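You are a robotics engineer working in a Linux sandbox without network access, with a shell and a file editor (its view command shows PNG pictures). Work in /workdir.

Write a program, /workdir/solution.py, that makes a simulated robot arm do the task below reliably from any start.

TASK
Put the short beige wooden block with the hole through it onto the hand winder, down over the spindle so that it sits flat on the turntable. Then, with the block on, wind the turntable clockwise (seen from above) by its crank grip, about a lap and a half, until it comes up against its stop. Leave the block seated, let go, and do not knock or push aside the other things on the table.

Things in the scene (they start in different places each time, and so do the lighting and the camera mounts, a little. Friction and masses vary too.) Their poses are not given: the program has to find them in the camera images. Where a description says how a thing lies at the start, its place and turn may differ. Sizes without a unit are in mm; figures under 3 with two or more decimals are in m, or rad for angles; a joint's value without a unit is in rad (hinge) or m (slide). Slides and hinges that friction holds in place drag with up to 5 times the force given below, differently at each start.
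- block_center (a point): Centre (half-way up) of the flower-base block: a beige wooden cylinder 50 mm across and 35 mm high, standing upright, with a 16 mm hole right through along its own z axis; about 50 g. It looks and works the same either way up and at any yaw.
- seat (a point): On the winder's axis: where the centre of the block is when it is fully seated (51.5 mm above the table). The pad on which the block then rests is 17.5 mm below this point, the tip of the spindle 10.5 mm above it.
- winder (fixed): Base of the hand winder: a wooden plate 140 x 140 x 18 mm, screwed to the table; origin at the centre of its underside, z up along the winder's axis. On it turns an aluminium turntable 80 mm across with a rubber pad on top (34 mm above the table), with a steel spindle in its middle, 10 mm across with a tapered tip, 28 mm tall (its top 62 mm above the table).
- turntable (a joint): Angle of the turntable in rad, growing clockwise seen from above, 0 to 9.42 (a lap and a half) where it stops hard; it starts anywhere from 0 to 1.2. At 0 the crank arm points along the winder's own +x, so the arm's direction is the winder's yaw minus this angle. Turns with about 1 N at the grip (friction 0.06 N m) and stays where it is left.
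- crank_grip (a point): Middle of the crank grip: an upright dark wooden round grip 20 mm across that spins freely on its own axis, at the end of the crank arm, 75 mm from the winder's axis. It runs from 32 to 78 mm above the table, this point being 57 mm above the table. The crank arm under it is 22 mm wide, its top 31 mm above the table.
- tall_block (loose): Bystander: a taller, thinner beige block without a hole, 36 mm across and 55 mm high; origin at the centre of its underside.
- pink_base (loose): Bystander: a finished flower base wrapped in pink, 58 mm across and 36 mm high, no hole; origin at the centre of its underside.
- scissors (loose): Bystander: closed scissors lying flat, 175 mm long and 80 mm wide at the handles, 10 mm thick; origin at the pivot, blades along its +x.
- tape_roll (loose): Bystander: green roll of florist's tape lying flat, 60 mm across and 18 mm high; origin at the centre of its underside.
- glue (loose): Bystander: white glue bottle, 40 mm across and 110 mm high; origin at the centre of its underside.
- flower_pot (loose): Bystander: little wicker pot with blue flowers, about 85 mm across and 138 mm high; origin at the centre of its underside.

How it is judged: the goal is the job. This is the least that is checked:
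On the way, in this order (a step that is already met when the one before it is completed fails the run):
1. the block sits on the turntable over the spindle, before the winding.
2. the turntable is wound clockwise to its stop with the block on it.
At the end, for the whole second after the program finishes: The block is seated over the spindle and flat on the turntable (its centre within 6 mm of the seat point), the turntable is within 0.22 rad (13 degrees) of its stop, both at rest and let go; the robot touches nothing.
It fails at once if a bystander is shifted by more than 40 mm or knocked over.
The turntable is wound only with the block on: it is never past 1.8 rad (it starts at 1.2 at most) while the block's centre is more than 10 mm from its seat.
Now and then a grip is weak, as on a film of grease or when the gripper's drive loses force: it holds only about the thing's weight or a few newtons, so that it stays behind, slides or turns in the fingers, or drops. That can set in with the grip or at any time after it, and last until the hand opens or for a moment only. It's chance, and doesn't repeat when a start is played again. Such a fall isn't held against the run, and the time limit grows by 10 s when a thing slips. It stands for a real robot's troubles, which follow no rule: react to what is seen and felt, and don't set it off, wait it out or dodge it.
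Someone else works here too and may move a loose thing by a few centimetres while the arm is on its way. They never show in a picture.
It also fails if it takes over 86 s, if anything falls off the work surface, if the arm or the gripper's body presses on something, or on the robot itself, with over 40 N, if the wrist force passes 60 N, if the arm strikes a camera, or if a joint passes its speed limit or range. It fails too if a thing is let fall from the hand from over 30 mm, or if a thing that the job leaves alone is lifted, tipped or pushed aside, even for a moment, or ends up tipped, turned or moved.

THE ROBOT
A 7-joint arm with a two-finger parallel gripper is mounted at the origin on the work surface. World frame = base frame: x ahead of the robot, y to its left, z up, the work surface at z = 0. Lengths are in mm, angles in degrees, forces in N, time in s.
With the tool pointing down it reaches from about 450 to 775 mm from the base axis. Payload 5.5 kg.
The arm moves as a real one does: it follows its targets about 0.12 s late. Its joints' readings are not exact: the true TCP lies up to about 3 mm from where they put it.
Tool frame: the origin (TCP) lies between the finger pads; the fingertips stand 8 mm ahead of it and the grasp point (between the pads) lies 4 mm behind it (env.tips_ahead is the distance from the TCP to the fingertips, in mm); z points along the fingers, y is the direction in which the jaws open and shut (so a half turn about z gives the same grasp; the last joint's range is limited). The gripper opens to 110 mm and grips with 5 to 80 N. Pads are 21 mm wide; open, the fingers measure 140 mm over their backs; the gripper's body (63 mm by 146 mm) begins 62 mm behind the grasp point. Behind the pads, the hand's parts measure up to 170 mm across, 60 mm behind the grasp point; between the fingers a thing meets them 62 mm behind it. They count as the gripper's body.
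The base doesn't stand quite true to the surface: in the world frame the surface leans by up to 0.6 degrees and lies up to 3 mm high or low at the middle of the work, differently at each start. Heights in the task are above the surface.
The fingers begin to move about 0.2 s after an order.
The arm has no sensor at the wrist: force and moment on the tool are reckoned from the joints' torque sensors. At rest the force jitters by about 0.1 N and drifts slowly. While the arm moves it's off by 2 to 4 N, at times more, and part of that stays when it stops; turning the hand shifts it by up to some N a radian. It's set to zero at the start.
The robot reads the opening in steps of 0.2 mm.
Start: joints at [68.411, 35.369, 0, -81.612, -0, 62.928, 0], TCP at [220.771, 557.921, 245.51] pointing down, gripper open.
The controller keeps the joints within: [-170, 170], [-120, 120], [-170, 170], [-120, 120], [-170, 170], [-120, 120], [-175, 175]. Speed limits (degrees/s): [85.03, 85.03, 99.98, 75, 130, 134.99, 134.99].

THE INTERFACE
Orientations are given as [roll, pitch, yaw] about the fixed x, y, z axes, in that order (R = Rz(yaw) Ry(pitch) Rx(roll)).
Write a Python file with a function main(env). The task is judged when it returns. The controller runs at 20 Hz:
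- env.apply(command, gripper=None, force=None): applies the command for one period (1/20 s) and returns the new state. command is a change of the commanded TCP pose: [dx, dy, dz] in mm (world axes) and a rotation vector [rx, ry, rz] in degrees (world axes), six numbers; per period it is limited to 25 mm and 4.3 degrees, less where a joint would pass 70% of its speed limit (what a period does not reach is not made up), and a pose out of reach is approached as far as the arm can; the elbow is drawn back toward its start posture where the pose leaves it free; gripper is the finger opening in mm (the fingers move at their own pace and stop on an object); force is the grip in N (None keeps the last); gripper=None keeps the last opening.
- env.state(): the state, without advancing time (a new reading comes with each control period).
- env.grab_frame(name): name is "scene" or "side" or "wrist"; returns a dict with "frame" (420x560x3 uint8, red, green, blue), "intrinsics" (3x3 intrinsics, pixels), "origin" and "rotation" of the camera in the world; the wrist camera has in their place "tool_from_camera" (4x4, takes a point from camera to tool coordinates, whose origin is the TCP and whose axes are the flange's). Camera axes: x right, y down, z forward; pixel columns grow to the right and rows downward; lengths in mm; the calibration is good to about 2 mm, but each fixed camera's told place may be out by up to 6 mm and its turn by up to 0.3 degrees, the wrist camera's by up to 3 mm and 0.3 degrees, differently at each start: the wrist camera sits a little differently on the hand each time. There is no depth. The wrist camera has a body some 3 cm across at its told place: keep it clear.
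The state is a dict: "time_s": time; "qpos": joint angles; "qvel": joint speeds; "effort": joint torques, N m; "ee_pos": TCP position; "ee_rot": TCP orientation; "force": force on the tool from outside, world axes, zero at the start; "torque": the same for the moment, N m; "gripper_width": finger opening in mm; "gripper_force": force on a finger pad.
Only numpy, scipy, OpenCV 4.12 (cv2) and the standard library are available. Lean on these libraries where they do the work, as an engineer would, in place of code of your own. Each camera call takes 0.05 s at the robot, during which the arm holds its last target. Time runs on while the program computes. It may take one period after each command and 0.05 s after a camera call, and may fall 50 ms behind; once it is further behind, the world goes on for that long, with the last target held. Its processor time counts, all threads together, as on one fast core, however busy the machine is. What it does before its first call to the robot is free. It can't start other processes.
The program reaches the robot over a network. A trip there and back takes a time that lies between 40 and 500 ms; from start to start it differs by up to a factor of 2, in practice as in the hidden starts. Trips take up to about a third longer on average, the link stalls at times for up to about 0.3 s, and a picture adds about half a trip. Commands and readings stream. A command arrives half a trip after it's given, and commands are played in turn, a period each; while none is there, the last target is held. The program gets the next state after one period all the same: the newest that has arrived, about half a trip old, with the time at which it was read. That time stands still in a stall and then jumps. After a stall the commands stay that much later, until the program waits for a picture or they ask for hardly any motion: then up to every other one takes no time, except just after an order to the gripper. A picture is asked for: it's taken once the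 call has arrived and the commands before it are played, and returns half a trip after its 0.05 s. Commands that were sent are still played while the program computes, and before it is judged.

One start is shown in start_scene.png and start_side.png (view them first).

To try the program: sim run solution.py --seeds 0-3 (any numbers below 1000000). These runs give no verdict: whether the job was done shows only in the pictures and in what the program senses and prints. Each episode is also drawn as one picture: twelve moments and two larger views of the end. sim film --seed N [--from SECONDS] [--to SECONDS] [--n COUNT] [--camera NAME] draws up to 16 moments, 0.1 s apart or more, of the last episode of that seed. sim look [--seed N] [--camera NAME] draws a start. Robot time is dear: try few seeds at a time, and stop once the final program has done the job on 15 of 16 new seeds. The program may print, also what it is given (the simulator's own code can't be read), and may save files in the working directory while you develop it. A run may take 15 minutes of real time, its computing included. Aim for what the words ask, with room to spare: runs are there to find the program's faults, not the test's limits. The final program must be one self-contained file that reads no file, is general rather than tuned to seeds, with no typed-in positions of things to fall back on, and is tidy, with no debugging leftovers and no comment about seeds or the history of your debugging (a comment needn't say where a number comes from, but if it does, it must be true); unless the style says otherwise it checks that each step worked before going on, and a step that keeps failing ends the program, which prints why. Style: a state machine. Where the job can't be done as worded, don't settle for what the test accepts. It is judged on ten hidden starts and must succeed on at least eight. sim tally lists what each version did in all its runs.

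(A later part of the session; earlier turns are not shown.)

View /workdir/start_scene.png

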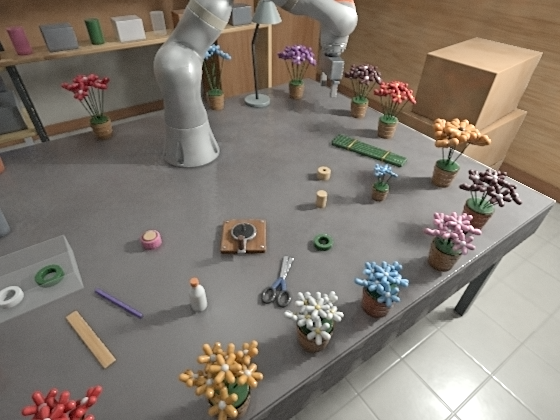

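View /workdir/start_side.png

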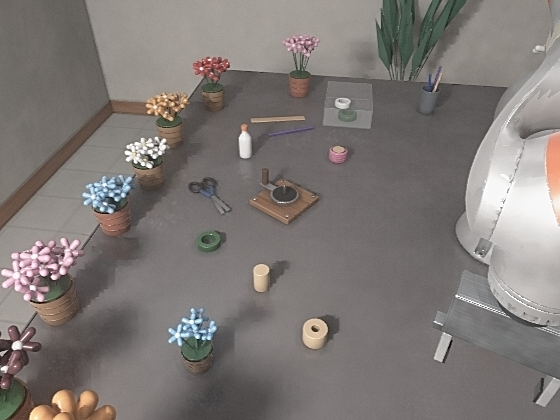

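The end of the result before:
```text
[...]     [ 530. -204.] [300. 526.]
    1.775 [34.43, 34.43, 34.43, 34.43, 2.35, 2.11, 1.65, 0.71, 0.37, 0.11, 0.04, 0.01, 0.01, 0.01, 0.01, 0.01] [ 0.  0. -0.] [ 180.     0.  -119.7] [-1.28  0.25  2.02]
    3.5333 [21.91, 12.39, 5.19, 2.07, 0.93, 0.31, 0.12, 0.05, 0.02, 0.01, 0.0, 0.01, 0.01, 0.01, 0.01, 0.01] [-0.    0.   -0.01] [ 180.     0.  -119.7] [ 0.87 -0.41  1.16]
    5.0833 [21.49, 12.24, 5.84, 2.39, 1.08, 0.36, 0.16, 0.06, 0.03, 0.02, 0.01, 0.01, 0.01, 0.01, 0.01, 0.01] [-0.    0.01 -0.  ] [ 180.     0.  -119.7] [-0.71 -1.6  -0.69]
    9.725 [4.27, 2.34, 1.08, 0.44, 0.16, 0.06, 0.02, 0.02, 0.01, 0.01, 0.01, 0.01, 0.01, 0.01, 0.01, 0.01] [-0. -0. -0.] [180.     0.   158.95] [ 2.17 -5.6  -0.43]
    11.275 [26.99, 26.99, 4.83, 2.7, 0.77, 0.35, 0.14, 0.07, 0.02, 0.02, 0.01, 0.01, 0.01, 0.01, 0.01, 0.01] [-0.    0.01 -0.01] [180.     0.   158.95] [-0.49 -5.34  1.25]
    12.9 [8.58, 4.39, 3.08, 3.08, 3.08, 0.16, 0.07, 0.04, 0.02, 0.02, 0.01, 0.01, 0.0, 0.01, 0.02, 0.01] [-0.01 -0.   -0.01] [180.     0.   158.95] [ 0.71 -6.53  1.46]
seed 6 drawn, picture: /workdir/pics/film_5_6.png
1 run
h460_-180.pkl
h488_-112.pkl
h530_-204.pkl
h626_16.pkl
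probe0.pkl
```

```bash
cd /workdir; cat > t1.py <<'E'
import pickle,cv2,numpy as np,glob
rows=[]
for f in sorted(glob.glob('data/h*.pkl')):
    d=pickle.load(open(f,'rb')); rows.append(np.hstack([d[k][0]['frame'][...,::-1] for k in ['b1','b2','w2']]))
cv2.imwrite('m.png',np.vstack(rows))
E
python3 t1.py
```

View /workdir/m.png

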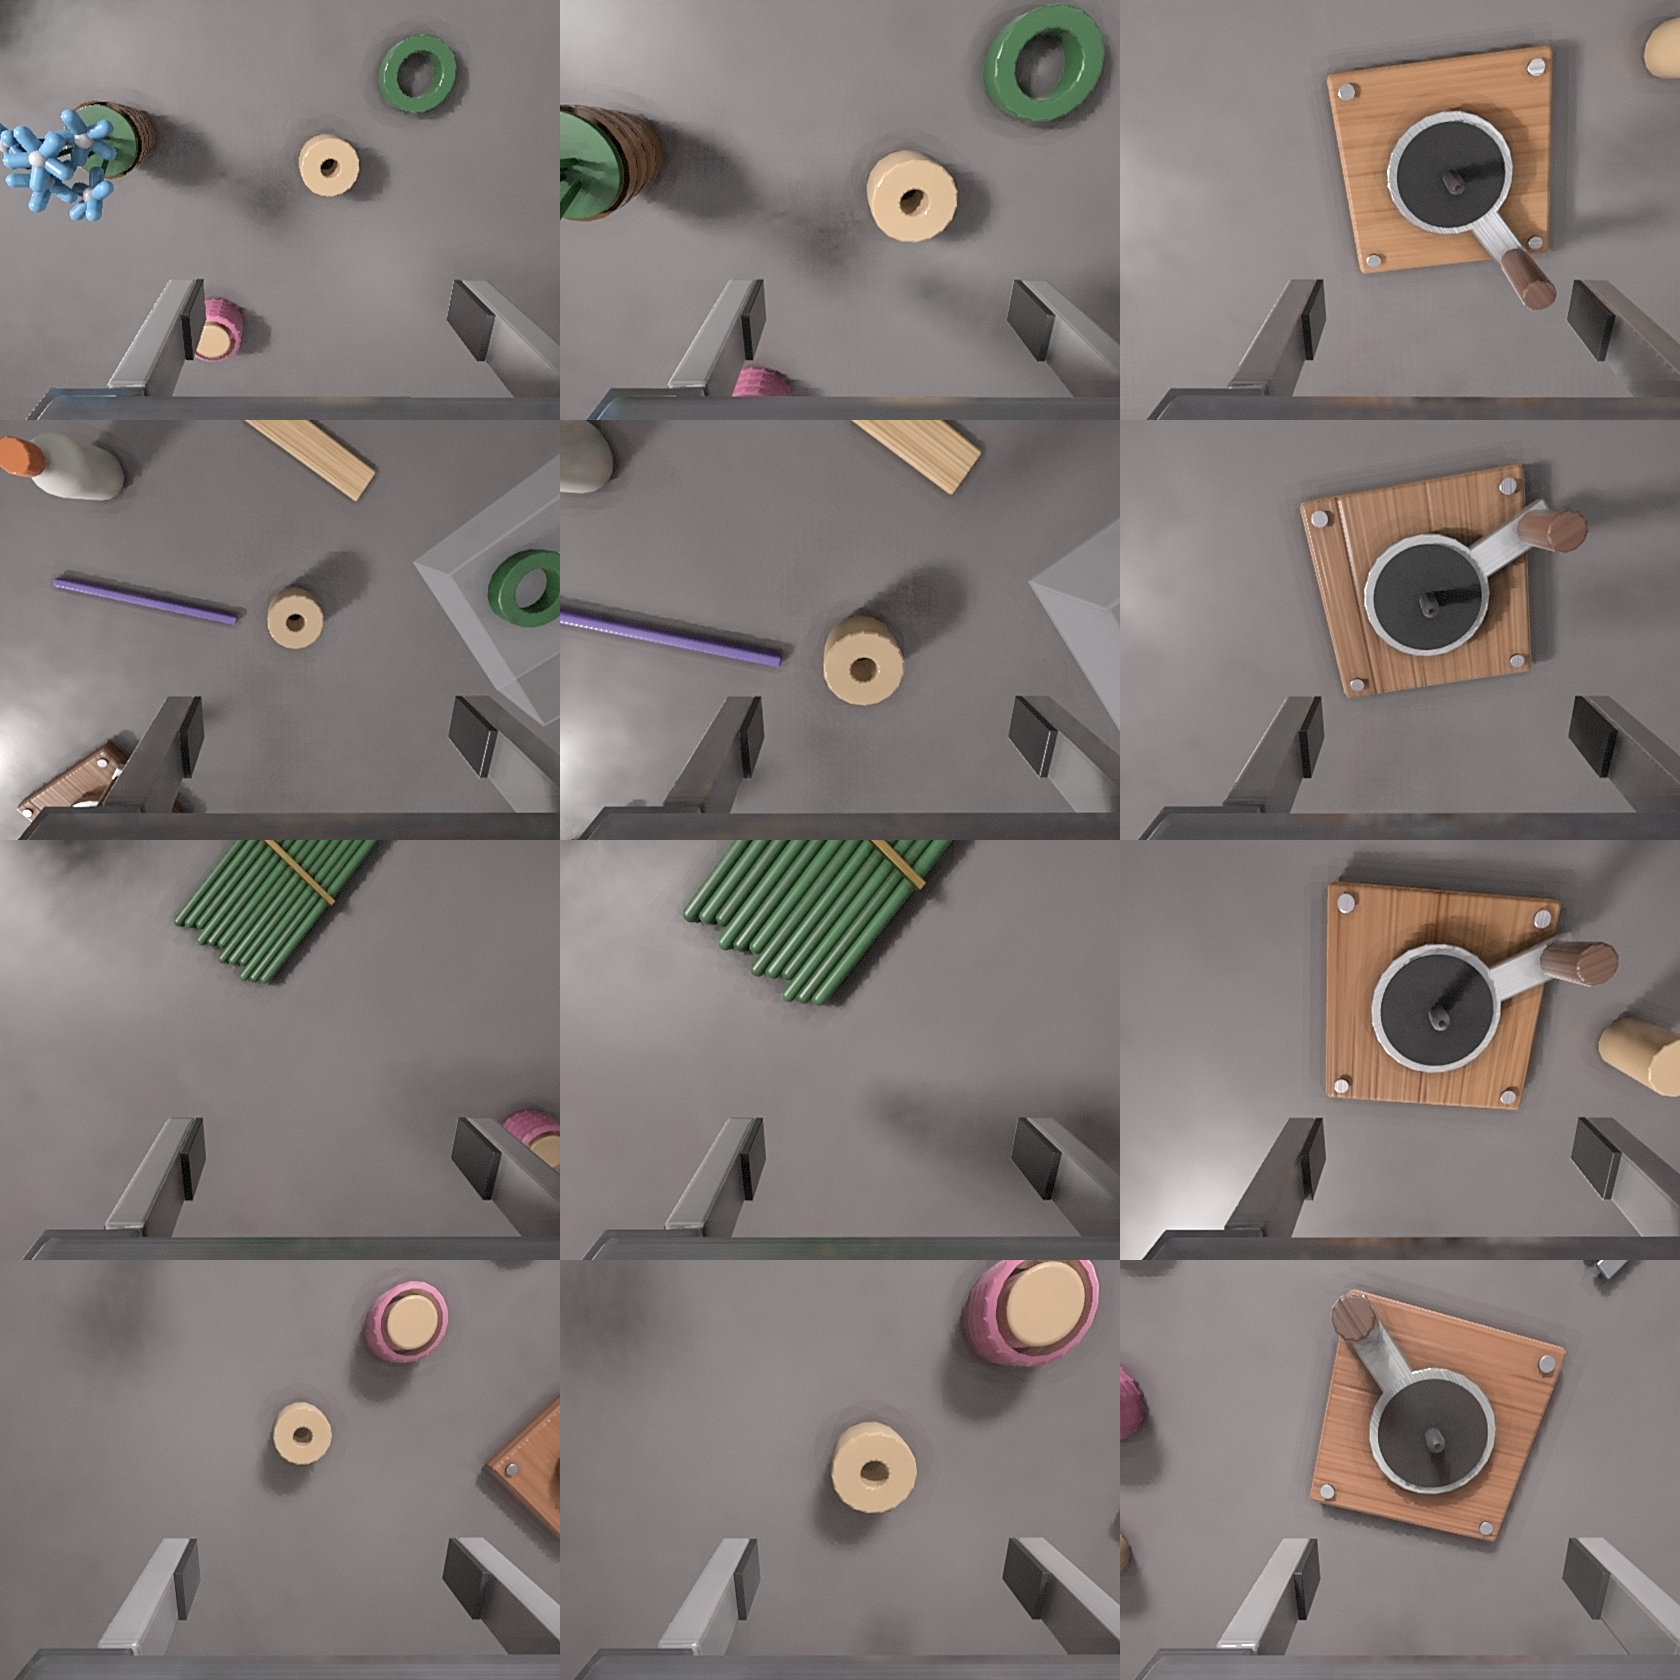

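```bash
cd /workdir; cat > vis.py <<'E'
"""Put the holed block on the hand winder, then crank the turntable to its stop.

The fixed cameras give rough places, the wrist camera exact ones (by fitting the
known shapes to the edges in its pictures). The job is run as a state machine.
Lengths are in mm, forces in N and angles in rad.
"""
from collections import Counter

import cv2
import numpy as np
from scipy.optimize import least_squares
from scipy.spatial.transform import Rotation

cv2.setNumThreads(1)

# The things. Heights are above the table.
BLOCK_R, BLOCK_H, HOLE_R = 25.0, 35.0, 8.0
PLATE_HALF, PLATE_TOP = 70.0, 18.0
PAD_R, PAD_TOP, SPINDLE_TOP = 36.0, 34.0, 62.0
CRANK_R, ARM_HALF, ARM_TOP = 75.0, 11.0, 31.0
GRIP_R, GRIP_TOP = 10.0, 78.0
START_ANGLE_MAX, STOP_ANGLE = 1.2, 9.42

UP = np.array([0.0, 0.0, 1.0])


def heading(angle):
    """Horizontal unit vector(s) at the given angle(s) from +x."""
    return np.stack([np.cos(angle), np.sin(angle), np.zeros_like(angle)], -1)


def azimuth(vector):
    return np.arctan2(vector[1], vector[0])


def wrap(angle, period=2 * np.pi):
    return (angle + period / 2) % period - period / 2


def unit(vector):
    return vector / np.linalg.norm(vector, axis=-1, keepdims=True)


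def at_height(point, z):
    return np.array([point[0], point[1], z])


def from_rpy(degrees):
    return Rotation.from_euler("xyz", degrees, degrees=True)


# ---------------------------------------------------------------- pictures

class View:
    """A picture with the pose of the camera that took it."""

    def __init__(self, shot, state):
        self.rgb = shot["frame"].astype(np.float32)
        self.intrinsics = np.asarray(shot["intrinsics"])
        if "tool_from_camera" in shot:
            mount, tool = np.asarray(shot["tool_from_camera"]), from_rpy(state["ee_rot"])
            self.rotation = tool.as_matrix() @ mount[:3, :3]
            self.origin = state["ee_pos"] + tool.apply(mount[:3, 3])
        else:
            self.rotation = from_rpy(shot["rotation"]).as_matrix()
            self.origin = np.asarray(shot["origin"])
        self.light = self.rgb.mean(-1)
        red, green, blue = cv2.split(cv2.GaussianBlur(self.rgb, (0, 0), 0.8))
        self.wood = (red > green) * np.clip(
            5 * np.minimum(red - blue, 3 * (green - blue)) / (red + 20), 0, 1)
        self.lab = cv2.cvtColor(self.rgb / 255, cv2.COLOR_RGB2Lab) * np.float32([1, 2, 2])

    def project(self, points):
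        pixels = (points - self.origin) @ self.rotation @ self.intrinsics.T
        return pixels[..., :2] / pixels[..., 2:]

    def sample(self, image, points):
        """Values of an image of this view at a 2-D array of world points."""
        return read_pixels(image, self.project(points))

    def things(self):
        """1 where the picture is more colourful or brighter than the bare table."""
        rgb = cv2.GaussianBlur(self.rgb, (0, 0), 1.0)
        tint = rgb / (rgb.sum(-1, keepdims=True) + 30)
        tint -= tint.mean(-1, keepdims=True)
        coloured = np.linalg.norm(tint - np.median(tint[::4, ::4], axis=(0, 1)), axis=-1) > 0.04
        bright = rgb.mean(-1) > 1.3 * cv2.medianBlur(self.light.astype(np.uint8), 61)
        mask = (coloured | bright).astype(np.float32)
        return cv2.morphologyEx(mask, cv2.MORPH_OPEN, np.ones((2, 2)))


def read_pixels(image, pixels):
    return cv2.remap(image, pixels.astype(np.float32), None, cv2.INTER_LINEAR)


class Grid:
    """A top-down raster over part of the table."""

    def __init__(self, low, high, cell):
        self.low, self.cell = np.asarray(low[:2], float), cell
        axes = [np.arange(low[k], high[k], cell) for k in (0, 1)]
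        x, y = np.meshgrid(*axes, indexing="ij")
        self.points = np.stack([x, y, np.zeros_like(x)], -1)

    def at(self, z):
        return self.points + z * UP

    def ring_mean(self, image, inner, outer):
        n = int(outer / self.cell)
        radius = np.hypot(*np.mgrid[-n:n + 1, -n:n + 1]) * self.cell
        kernel = ((radius >= inner) & (radius <= outer)).astype(np.float32)
        return cv2.filter2D(image, -1, kernel / kernel.sum())

    def peak(self, score):
        index = np.unravel_index(np.argmax(score), score.shape)
        return self.points[index].copy(), score[index]

    def distance_to(self, occupied):
        """A function that gives the horizontal distance from points to the occupied cells."""
        field = cv2.distanceTransform((~occupied).astype(np.uint8), cv2.DIST_L2, 5) * self.cell

        def distance(points):
            index = np.rint((points[..., :2] - self.low) / self.cell).astype(int)
            index = np.clip(index, 0, np.array(field.shape) - 1)
            return field[index[..., 0], index[..., 1]]
        return distance


def winder_score(view, grid):
    """High where a dark disc lies in the middle of a wooden plate."""
    plate = grid.ring_mean(view.sample(view.wood, grid.at(PLATE_TOP)), 48, 68)
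    pad = grid.ring_mean(view.sample(view.wood, grid.at(PAD_TOP)), 0, PAD_R - 2)
    return plate - pad


def block_score(view, grid, top=BLOCK_H):
    """High where a pale wooden ring with a darker middle lies at the given height."""
    wood, light = (view.sample(image, grid.at(top)) for image in (view.wood, view.light))
    ring = grid.ring_mean(light, HOLE_R + 3, BLOCK_R - 3)
    hole = grid.ring_mean(light, 0, HOLE_R - 2)
    beige = grid.ring_mean(wood, HOLE_R + 3, BLOCK_R - 3) ** 3
    alone = 1 - grid.ring_mean(wood, BLOCK_R + 5, BLOCK_R + 15)
    return beige * alone * np.maximum(ring - hole, 0) / 150


def rough_place(views, grid, score):
    """The place where the views agree best, allowing for their calibration errors."""
    slack = np.ones((7, 7))
    maps = [cv2.dilate(np.maximum(score(view, grid), 0), slack) for view in views]
    return grid.peak(cv2.GaussianBlur(np.mean(np.sqrt(maps), 0) ** 2, (0, 0), 2))


# ---------------------------------------------------------------- shape fitting

def circle(centre, radius, axis=UP, count=48):
    """Points on a circle and its tangents there."""
    first = unit(np.cross(axis, UP if abs(axis[2]) < 0.7 else [1.0, 0, 0]))
    angle = np.linspace(0, 2 * np.pi, count, endpoint=False)[:, None]
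    outward = np.cos(angle) * first + np.sin(angle) * np.cross(axis, first)
    return centre + radius * outward, np.cross(axis, outward)


def line(start, end, count):
    return np.linspace(start, end, count), np.tile(unit(end - start), (count, 1))


def join(parts):
    return tuple(np.vstack(column) for column in zip(*parts))


def fit_edges(view, model, guess, searches, visible=None):
    """Move a model's edges onto the picture's.

    model(x) gives edge points and tangents, visible(x) those of them to use, and
    searches how far (pixels) to look across the edges in each round. Returns the
    fitted x and the share of the points that ended up on an edge.
    """
    x = np.array(guess, float)
    for reach in searches:
        use = visible(x) if visible else slice(None)
        points, tangents = (part[use] for part in model(x))
        pixels = view.project(points)
        normals = unit(view.project(points + tangents) - pixels)[:, ::-1] * [1, -1]
        offsets = np.arange(-reach - 1, reach + 1.01, 0.25)
        profile = read_pixels(view.lab, pixels[:, None] + offsets[:, None] * normals[:, None])
        contrast = np.linalg.norm(profile[:, 8:] - profile[:, :-8], axis=-1)
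        found = contrast.max(1) > 7
        if found.sum() < 3 * len(x):
            return x, 0.0
        edges = pixels + offsets[4:-4][contrast.argmax(1), None] * normals

        def misses(trial):
            return ((view.project(model(trial)[0][use]) - edges) * normals).sum(1)[found]
        result = least_squares(misses, x, loss="cauchy", f_scale=0.25 * reach, x_scale="jac",
                               max_nfev=8, ftol=1e-4)
        x = result.x
    return x, np.sum(np.abs(result.fun) < 1.2) / len(points)


def block_edges(centre, axis):
    ends = [centre + side * axis * BLOCK_H / 2 for side in (1, -1)]
    return join([circle(ends[0], BLOCK_R, axis), circle(ends[1], BLOCK_R, axis),
                 circle(ends[0], HOLE_R, axis, 24)])


def block_outline(view, centre, axis):
    """Which of block_edges lie on the block's outline or on a hole that is in sight."""
    points, tangents = block_edges(centre, axis)
    sight = view.origin - points
    wall_seen = (np.cross(tangents, axis) * sight).sum(1) > 0
    part = np.repeat([0, 1, 2], [48, 48, 24])
    end_seen = (sight @ axis) * np.where(part == 1, -1, 1) > 0
    return np.where(part == 2, end_seen, wall_seen != end_seen)


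def fit_block(view, centre, axis=UP, searches=(8, 4, 2, 2)):
    """The centre of the block, given the direction of its axis."""
    return fit_edges(view, lambda x: block_edges(x, axis), centre, searches,
                     lambda x: block_outline(view, x, axis))


def fit_winder(view, near):
    """The winder's origin and its yaw, the latter up to quarter turns."""
    grid = Grid(near - 110, near + 110, 2.0)
    origin, _ = grid.peak(winder_score(view, grid))
    rim = Grid(origin - 70, origin + 70, 1.0)
    light = view.sample(view.light, rim.at(PAD_TOP))
    origin, _ = rim.peak(rim.ring_mean(light, PAD_R, PAD_R + 4) - rim.ring_mean(light, PAD_R - 6, PAD_R))
    yaws = np.radians(np.arange(0, 90.0))
    corners = heading(yaws[:, None] + np.radians(45 + 90 * np.arange(4)))
    wood = sum(view.sample(view.wood, origin + PLATE_TOP * UP + radius * corners)
               for radius in range(72, 100, 2)).sum(1)
    yaw = np.angle(np.sum(wood * np.exp(4j * yaws))) / 4

    def model(x):
        parts = [circle(x[:3] + PAD_TOP * UP, PAD_R, count=64)]
        for side in x[3] + np.arange(4) * np.pi / 2:
            middle = x[:3] + PLATE_TOP * UP + PLATE_HALF * heading(side)
            along = 0.85 * PLATE_HALF * heading(side + np.pi / 2)
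            parts.append(line(middle - along, middle + along, 20))
        return join(parts)
    x, support = fit_edges(view, model, [*origin, yaw], (8, 4, 2, 2))
    return x[:3], x[3], support


def fit_crank(view, origin):
    """The direction of the crank arm: the bare metal strip across the wooden plate."""
    directions = np.radians(np.arange(0, 360.0))
    along, across = (g.ravel()[:, None] for g in np.meshgrid(np.arange(46, 60, 2), np.arange(-10, 11, 2)))
    strip = (origin + ARM_TOP * UP + along * heading(directions)[:, None]
             + across * heading(directions + np.pi / 2)[:, None])
    guess = directions[np.argmin(view.sample(view.wood, strip).mean(1))]

    def model(x):
        out, side = heading(x[0]), heading(x[0] + np.pi / 2)
        parts = [circle(origin + GRIP_TOP * UP + CRANK_R * out, GRIP_R, count=24)]
        for offset in (-ARM_HALF, ARM_HALF):
            base = origin + ARM_TOP * UP + offset * side
            parts.append(line(base + 43 * out, base + 63 * out, 12))
        return join(parts)
    x, support = fit_edges(view, model, [guess], (5, 3, 2))
    return x[0], support
E
cat > t2.py <<'E'
import pickle,glob,time,vis
from vis import *
np.set_printoptions(precision=2,suppress=True)
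rows=[]
for f in sorted(glob.glob('data/h*.pkl')):
    d=pickle.load(open(f,'rb')); V={k:View(*v) for k,v in d.items() if len(k)>1}
    g=Grid([300,-620],[850,620],2.)
    t=time.process_time()
    w=rough_place([V['scene'],V['side']],g,winder_score);b=rough_place([V['scene'],V['side']],g,block_score);print(f,w,b,time.process_time()-t)
    for k in ['b1','b2','b3']:
        t=time.process_time()
        gg=Grid(b[0]-100,b[0]+100,1.5);p,s=gg.peak(block_score(V[k],gg))
        print(k,p,s,fit_block(V[k],p+17.5*UP),time.process_time()-t)
    for k in ['w1','w2','w3']:
        t=time.process_time()
        o,y,s=fit_winder(V[k],w[0]);c,s2=fit_crank(V[k],o)
        print(k,o,'yaw %.2f sup %.2f crank %.2f sup %.2f ang %.2f'%(np.degrees(y),s,np.degrees(c),s2,wrap(y-c-.6,np.pi/2)+.6),time.process_time()-t)
    rows.append(np.hstack([V[k].rgb[...,::-1]*(0.4+0.6*V[k].things()[...,None]) for k in ['scene','side','b1']]))
cv2.imwrite('m.png',np.vstack(rows))
E
python3 t2.py
```

View /workdir/m.png

```text
data/h460_-180.pkl (array([ 460., -178.,    0.]), np.float32(0.60527915)) (array([660., 242.,   0.]), np.float32(0.23382498)) 0.152785328
b1 [674.  224.5   0. ] 0.9728687 (array([672.17, 222.27,  12.81]), np.float64(0.9027777777777778)) 0.032846603000000085
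b2 [672.5 226.    0. ] 0.884479 (array([671.91, 222.13,  14.39]), np.float64(0.9444444444444444)) 0.02855953099999997
b3 [674.  224.5   0. ] 0.9637505 (array([672.13, 222.35,  13.59]), np.float64(0.9166666666666666)) 0.028015510999999993
w1 [ 451.28 -188.36   -7.3 ] yaw -14.32 sup 0.68 crank 198.04 sup 0.48 ang 1.01 0.05393770099999995
w2 [ 451.17 -188.36   -6.02] yaw -14.37 sup 0.66 crank 197.50 sup 0.35 ang 1.01 0.04697763799999999
w3 [ 451.25 -187.74   -5.48] yaw -14.39 sup 0.68 crank 197.68 sup 0.40 ang 1.01 0.04625413800000011
data/h488_-112.pkl (array([ 488., -110.,    0.]), np.float32(0.721344)) (array([ 552., -446.,    0.]), np.float32(0.1647465)) 0.1270762889999999
b1 [ 539. -426.    0.] 0.7472226 (array([ 534.49, -423.77,    8.1 ]), np.float64(0.9583333333333334)) 0.027229489999999856
b2 [ 539. -426.    0.] 0.6247759 (array([ 534.31, -424.21,   10.75]), np.float64(0.9305555555555556)) 0.02780367100000003
b3 [ 539. -426.    0.] 0.74438953 (array([ 534.63, -423.85,    8.56]), np.float64(0.9444444444444444)) 0.02761716099999978
w1 [ 482.38 -105.88   -8.55] yaw -3.58 sup 0.71 crank 291.16 sup 0.42 ang 1.14 0.04728161799999997
w2 [ 482.36 -106.51   -6.42] yaw -3.56 sup 0.61 crank 291.49 sup 0.35 ang 1.13 0.0518310500000001
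w3 [ 482.13 -106.48   -5.57] yaw -3.52 sup 0.67 crank 291.38 sup 0.38 ang 1.14 0.05083156000000022
data/h530_-204.pkl (array([ 530., -204.,    0.]), np.float32(0.6998106)) (array([520., 168.,   0.]), np.float32(0.20330308)) 0.11752142500000007
b1 [447. 248.   0.] 0.000106687425 (array([447.58, 259.4 ,  25.45]), np.float64(0.2777777777777778)) 0.032881342000000036
b2 [420.  68.   0.] 0.0 (array([420. ,  68. ,  17.5]), 0.0) 0.0059278319999998
b3 [448.5 249.5   0. ] 0.00012690367 (array([446.77, 261.41,  27.32]), np.float64(0.2222222222222222)) 0.03320347299999993
w1 [ 528.54 -204.52    1.38] yaw -25.38 sup 0.59 crank 273.74 sup 0.44 ang 1.06 0.046062908000000125
w2 [ 528.61 -204.61    1.53] yaw -25.36 sup 0.69 crank 273.38 sup 0.33 ang 1.07 0.048451769000000144
w3 [ 528.83 -204.53    2.  ] yaw -25.43 sup 0.64 crank 272.64 sup 0.44 ang 1.08 0.04698058800000027
data/h626_16.pkl (array([628.,  16.,   0.]), np.float32(0.75325364)) (array([520., 272.,   0.]), np.float32(0.32787672)) 0.12963643000000014
b1 [517.5 274.    0. ] 0.67785424 (array([515.22, 270.83,  11.06]), np.float64(0.875)) 0.0318581619999998
b2 [517.5 274.    0. ] 0.64728355 (array([515.08, 270.55,  13.27]), np.float64(0.9166666666666666)) 0.030752241999999708
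b3 [517.5 274.    0. ] 0.6804302 (array([515.21, 270.87,  11.24]), np.float64(0.8611111111111112)) 0.028677531000000034
w1 [622.65  16.69  -2.88] yaw -12.74 sup 0.67 crank 34.98 sup 0.67 ang 0.74 0.04977086999999969
w2 [622.61  16.53  -2.41] yaw -12.71 sup 0.69 crank 34.94 sup 0.58 ang 0.74 0.043941067
w3 [622.93  17.1   -1.  ] yaw -12.59 sup 0.65 crank 34.84 sup 0.54 ang 0.74 0.05183435999999997
[ WARN:0@2.911] global loadsave.cpp:1063 imwrite_ Unsupported depth image for selected encoder is fallbacked to CV_8U.
```

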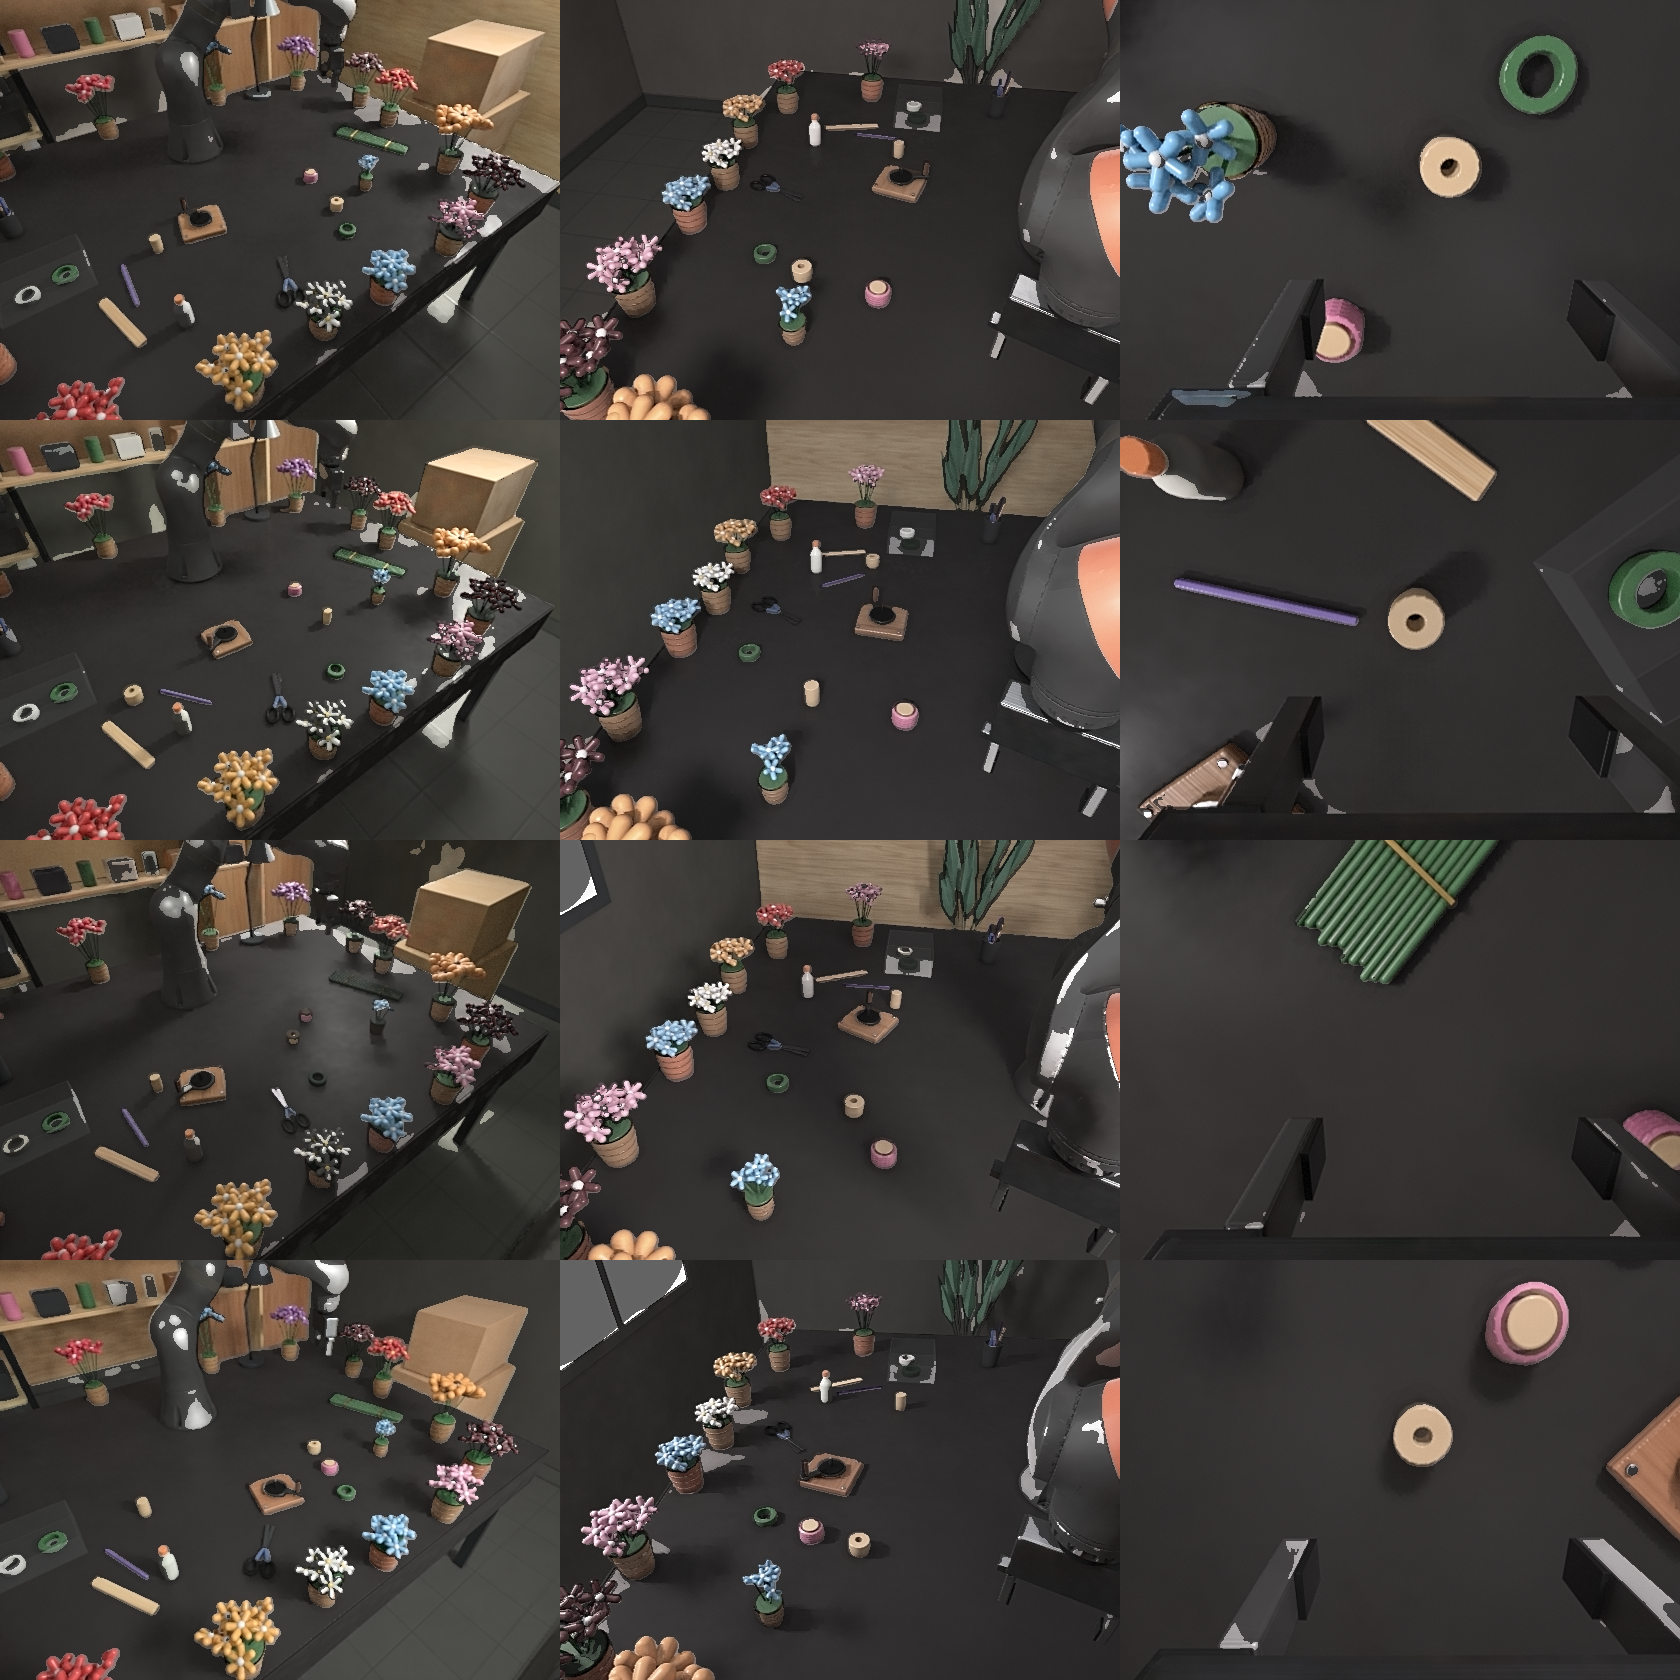

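```bash
cd /workdir; cat > t3.py <<'E'
import pickle,glob,time,vis
from vis import *
np.set_printoptions(precision=2,suppress=True)
ims=[]
orig=vis.fit_edges
def spy(view,model,guess,searches,visible=None):
    x,s=orig(view,model,guess,searches,visible); pts.append(view.project(model(x)[0][visible(x) if visible else slice(None)])); return x,s
vis.fit_edges=spy
for f in sorted(glob.glob('data/h*.pkl')):
    d=pickle.load(open(f,'rb')); V={k:View(*v) for k,v in d.items() if len(k)>1}
    pts=[];v=V['w2'];o,y,s=fit_winder(v,np.r_[d['w'],0]);fit_crank(v,o)
    im=cv2.resize(v.rgb[...,::-1].astype('u1'),None,fx=3,fy=3,interpolation=cv2.INTER_CUBIC)
    for p in np.vstack(pts): cv2.circle(im,tuple(np.rint(p*3+1).astype(int)),2,(0,255,0),-1)
    ims.append(im[90:960,520:1520])
cv2.imwrite('m.png',np.vstack([np.hstack(ims[:2]),np.hstack(ims[2:])]))
E
python3 t3.py
```

View /workdir/m.png

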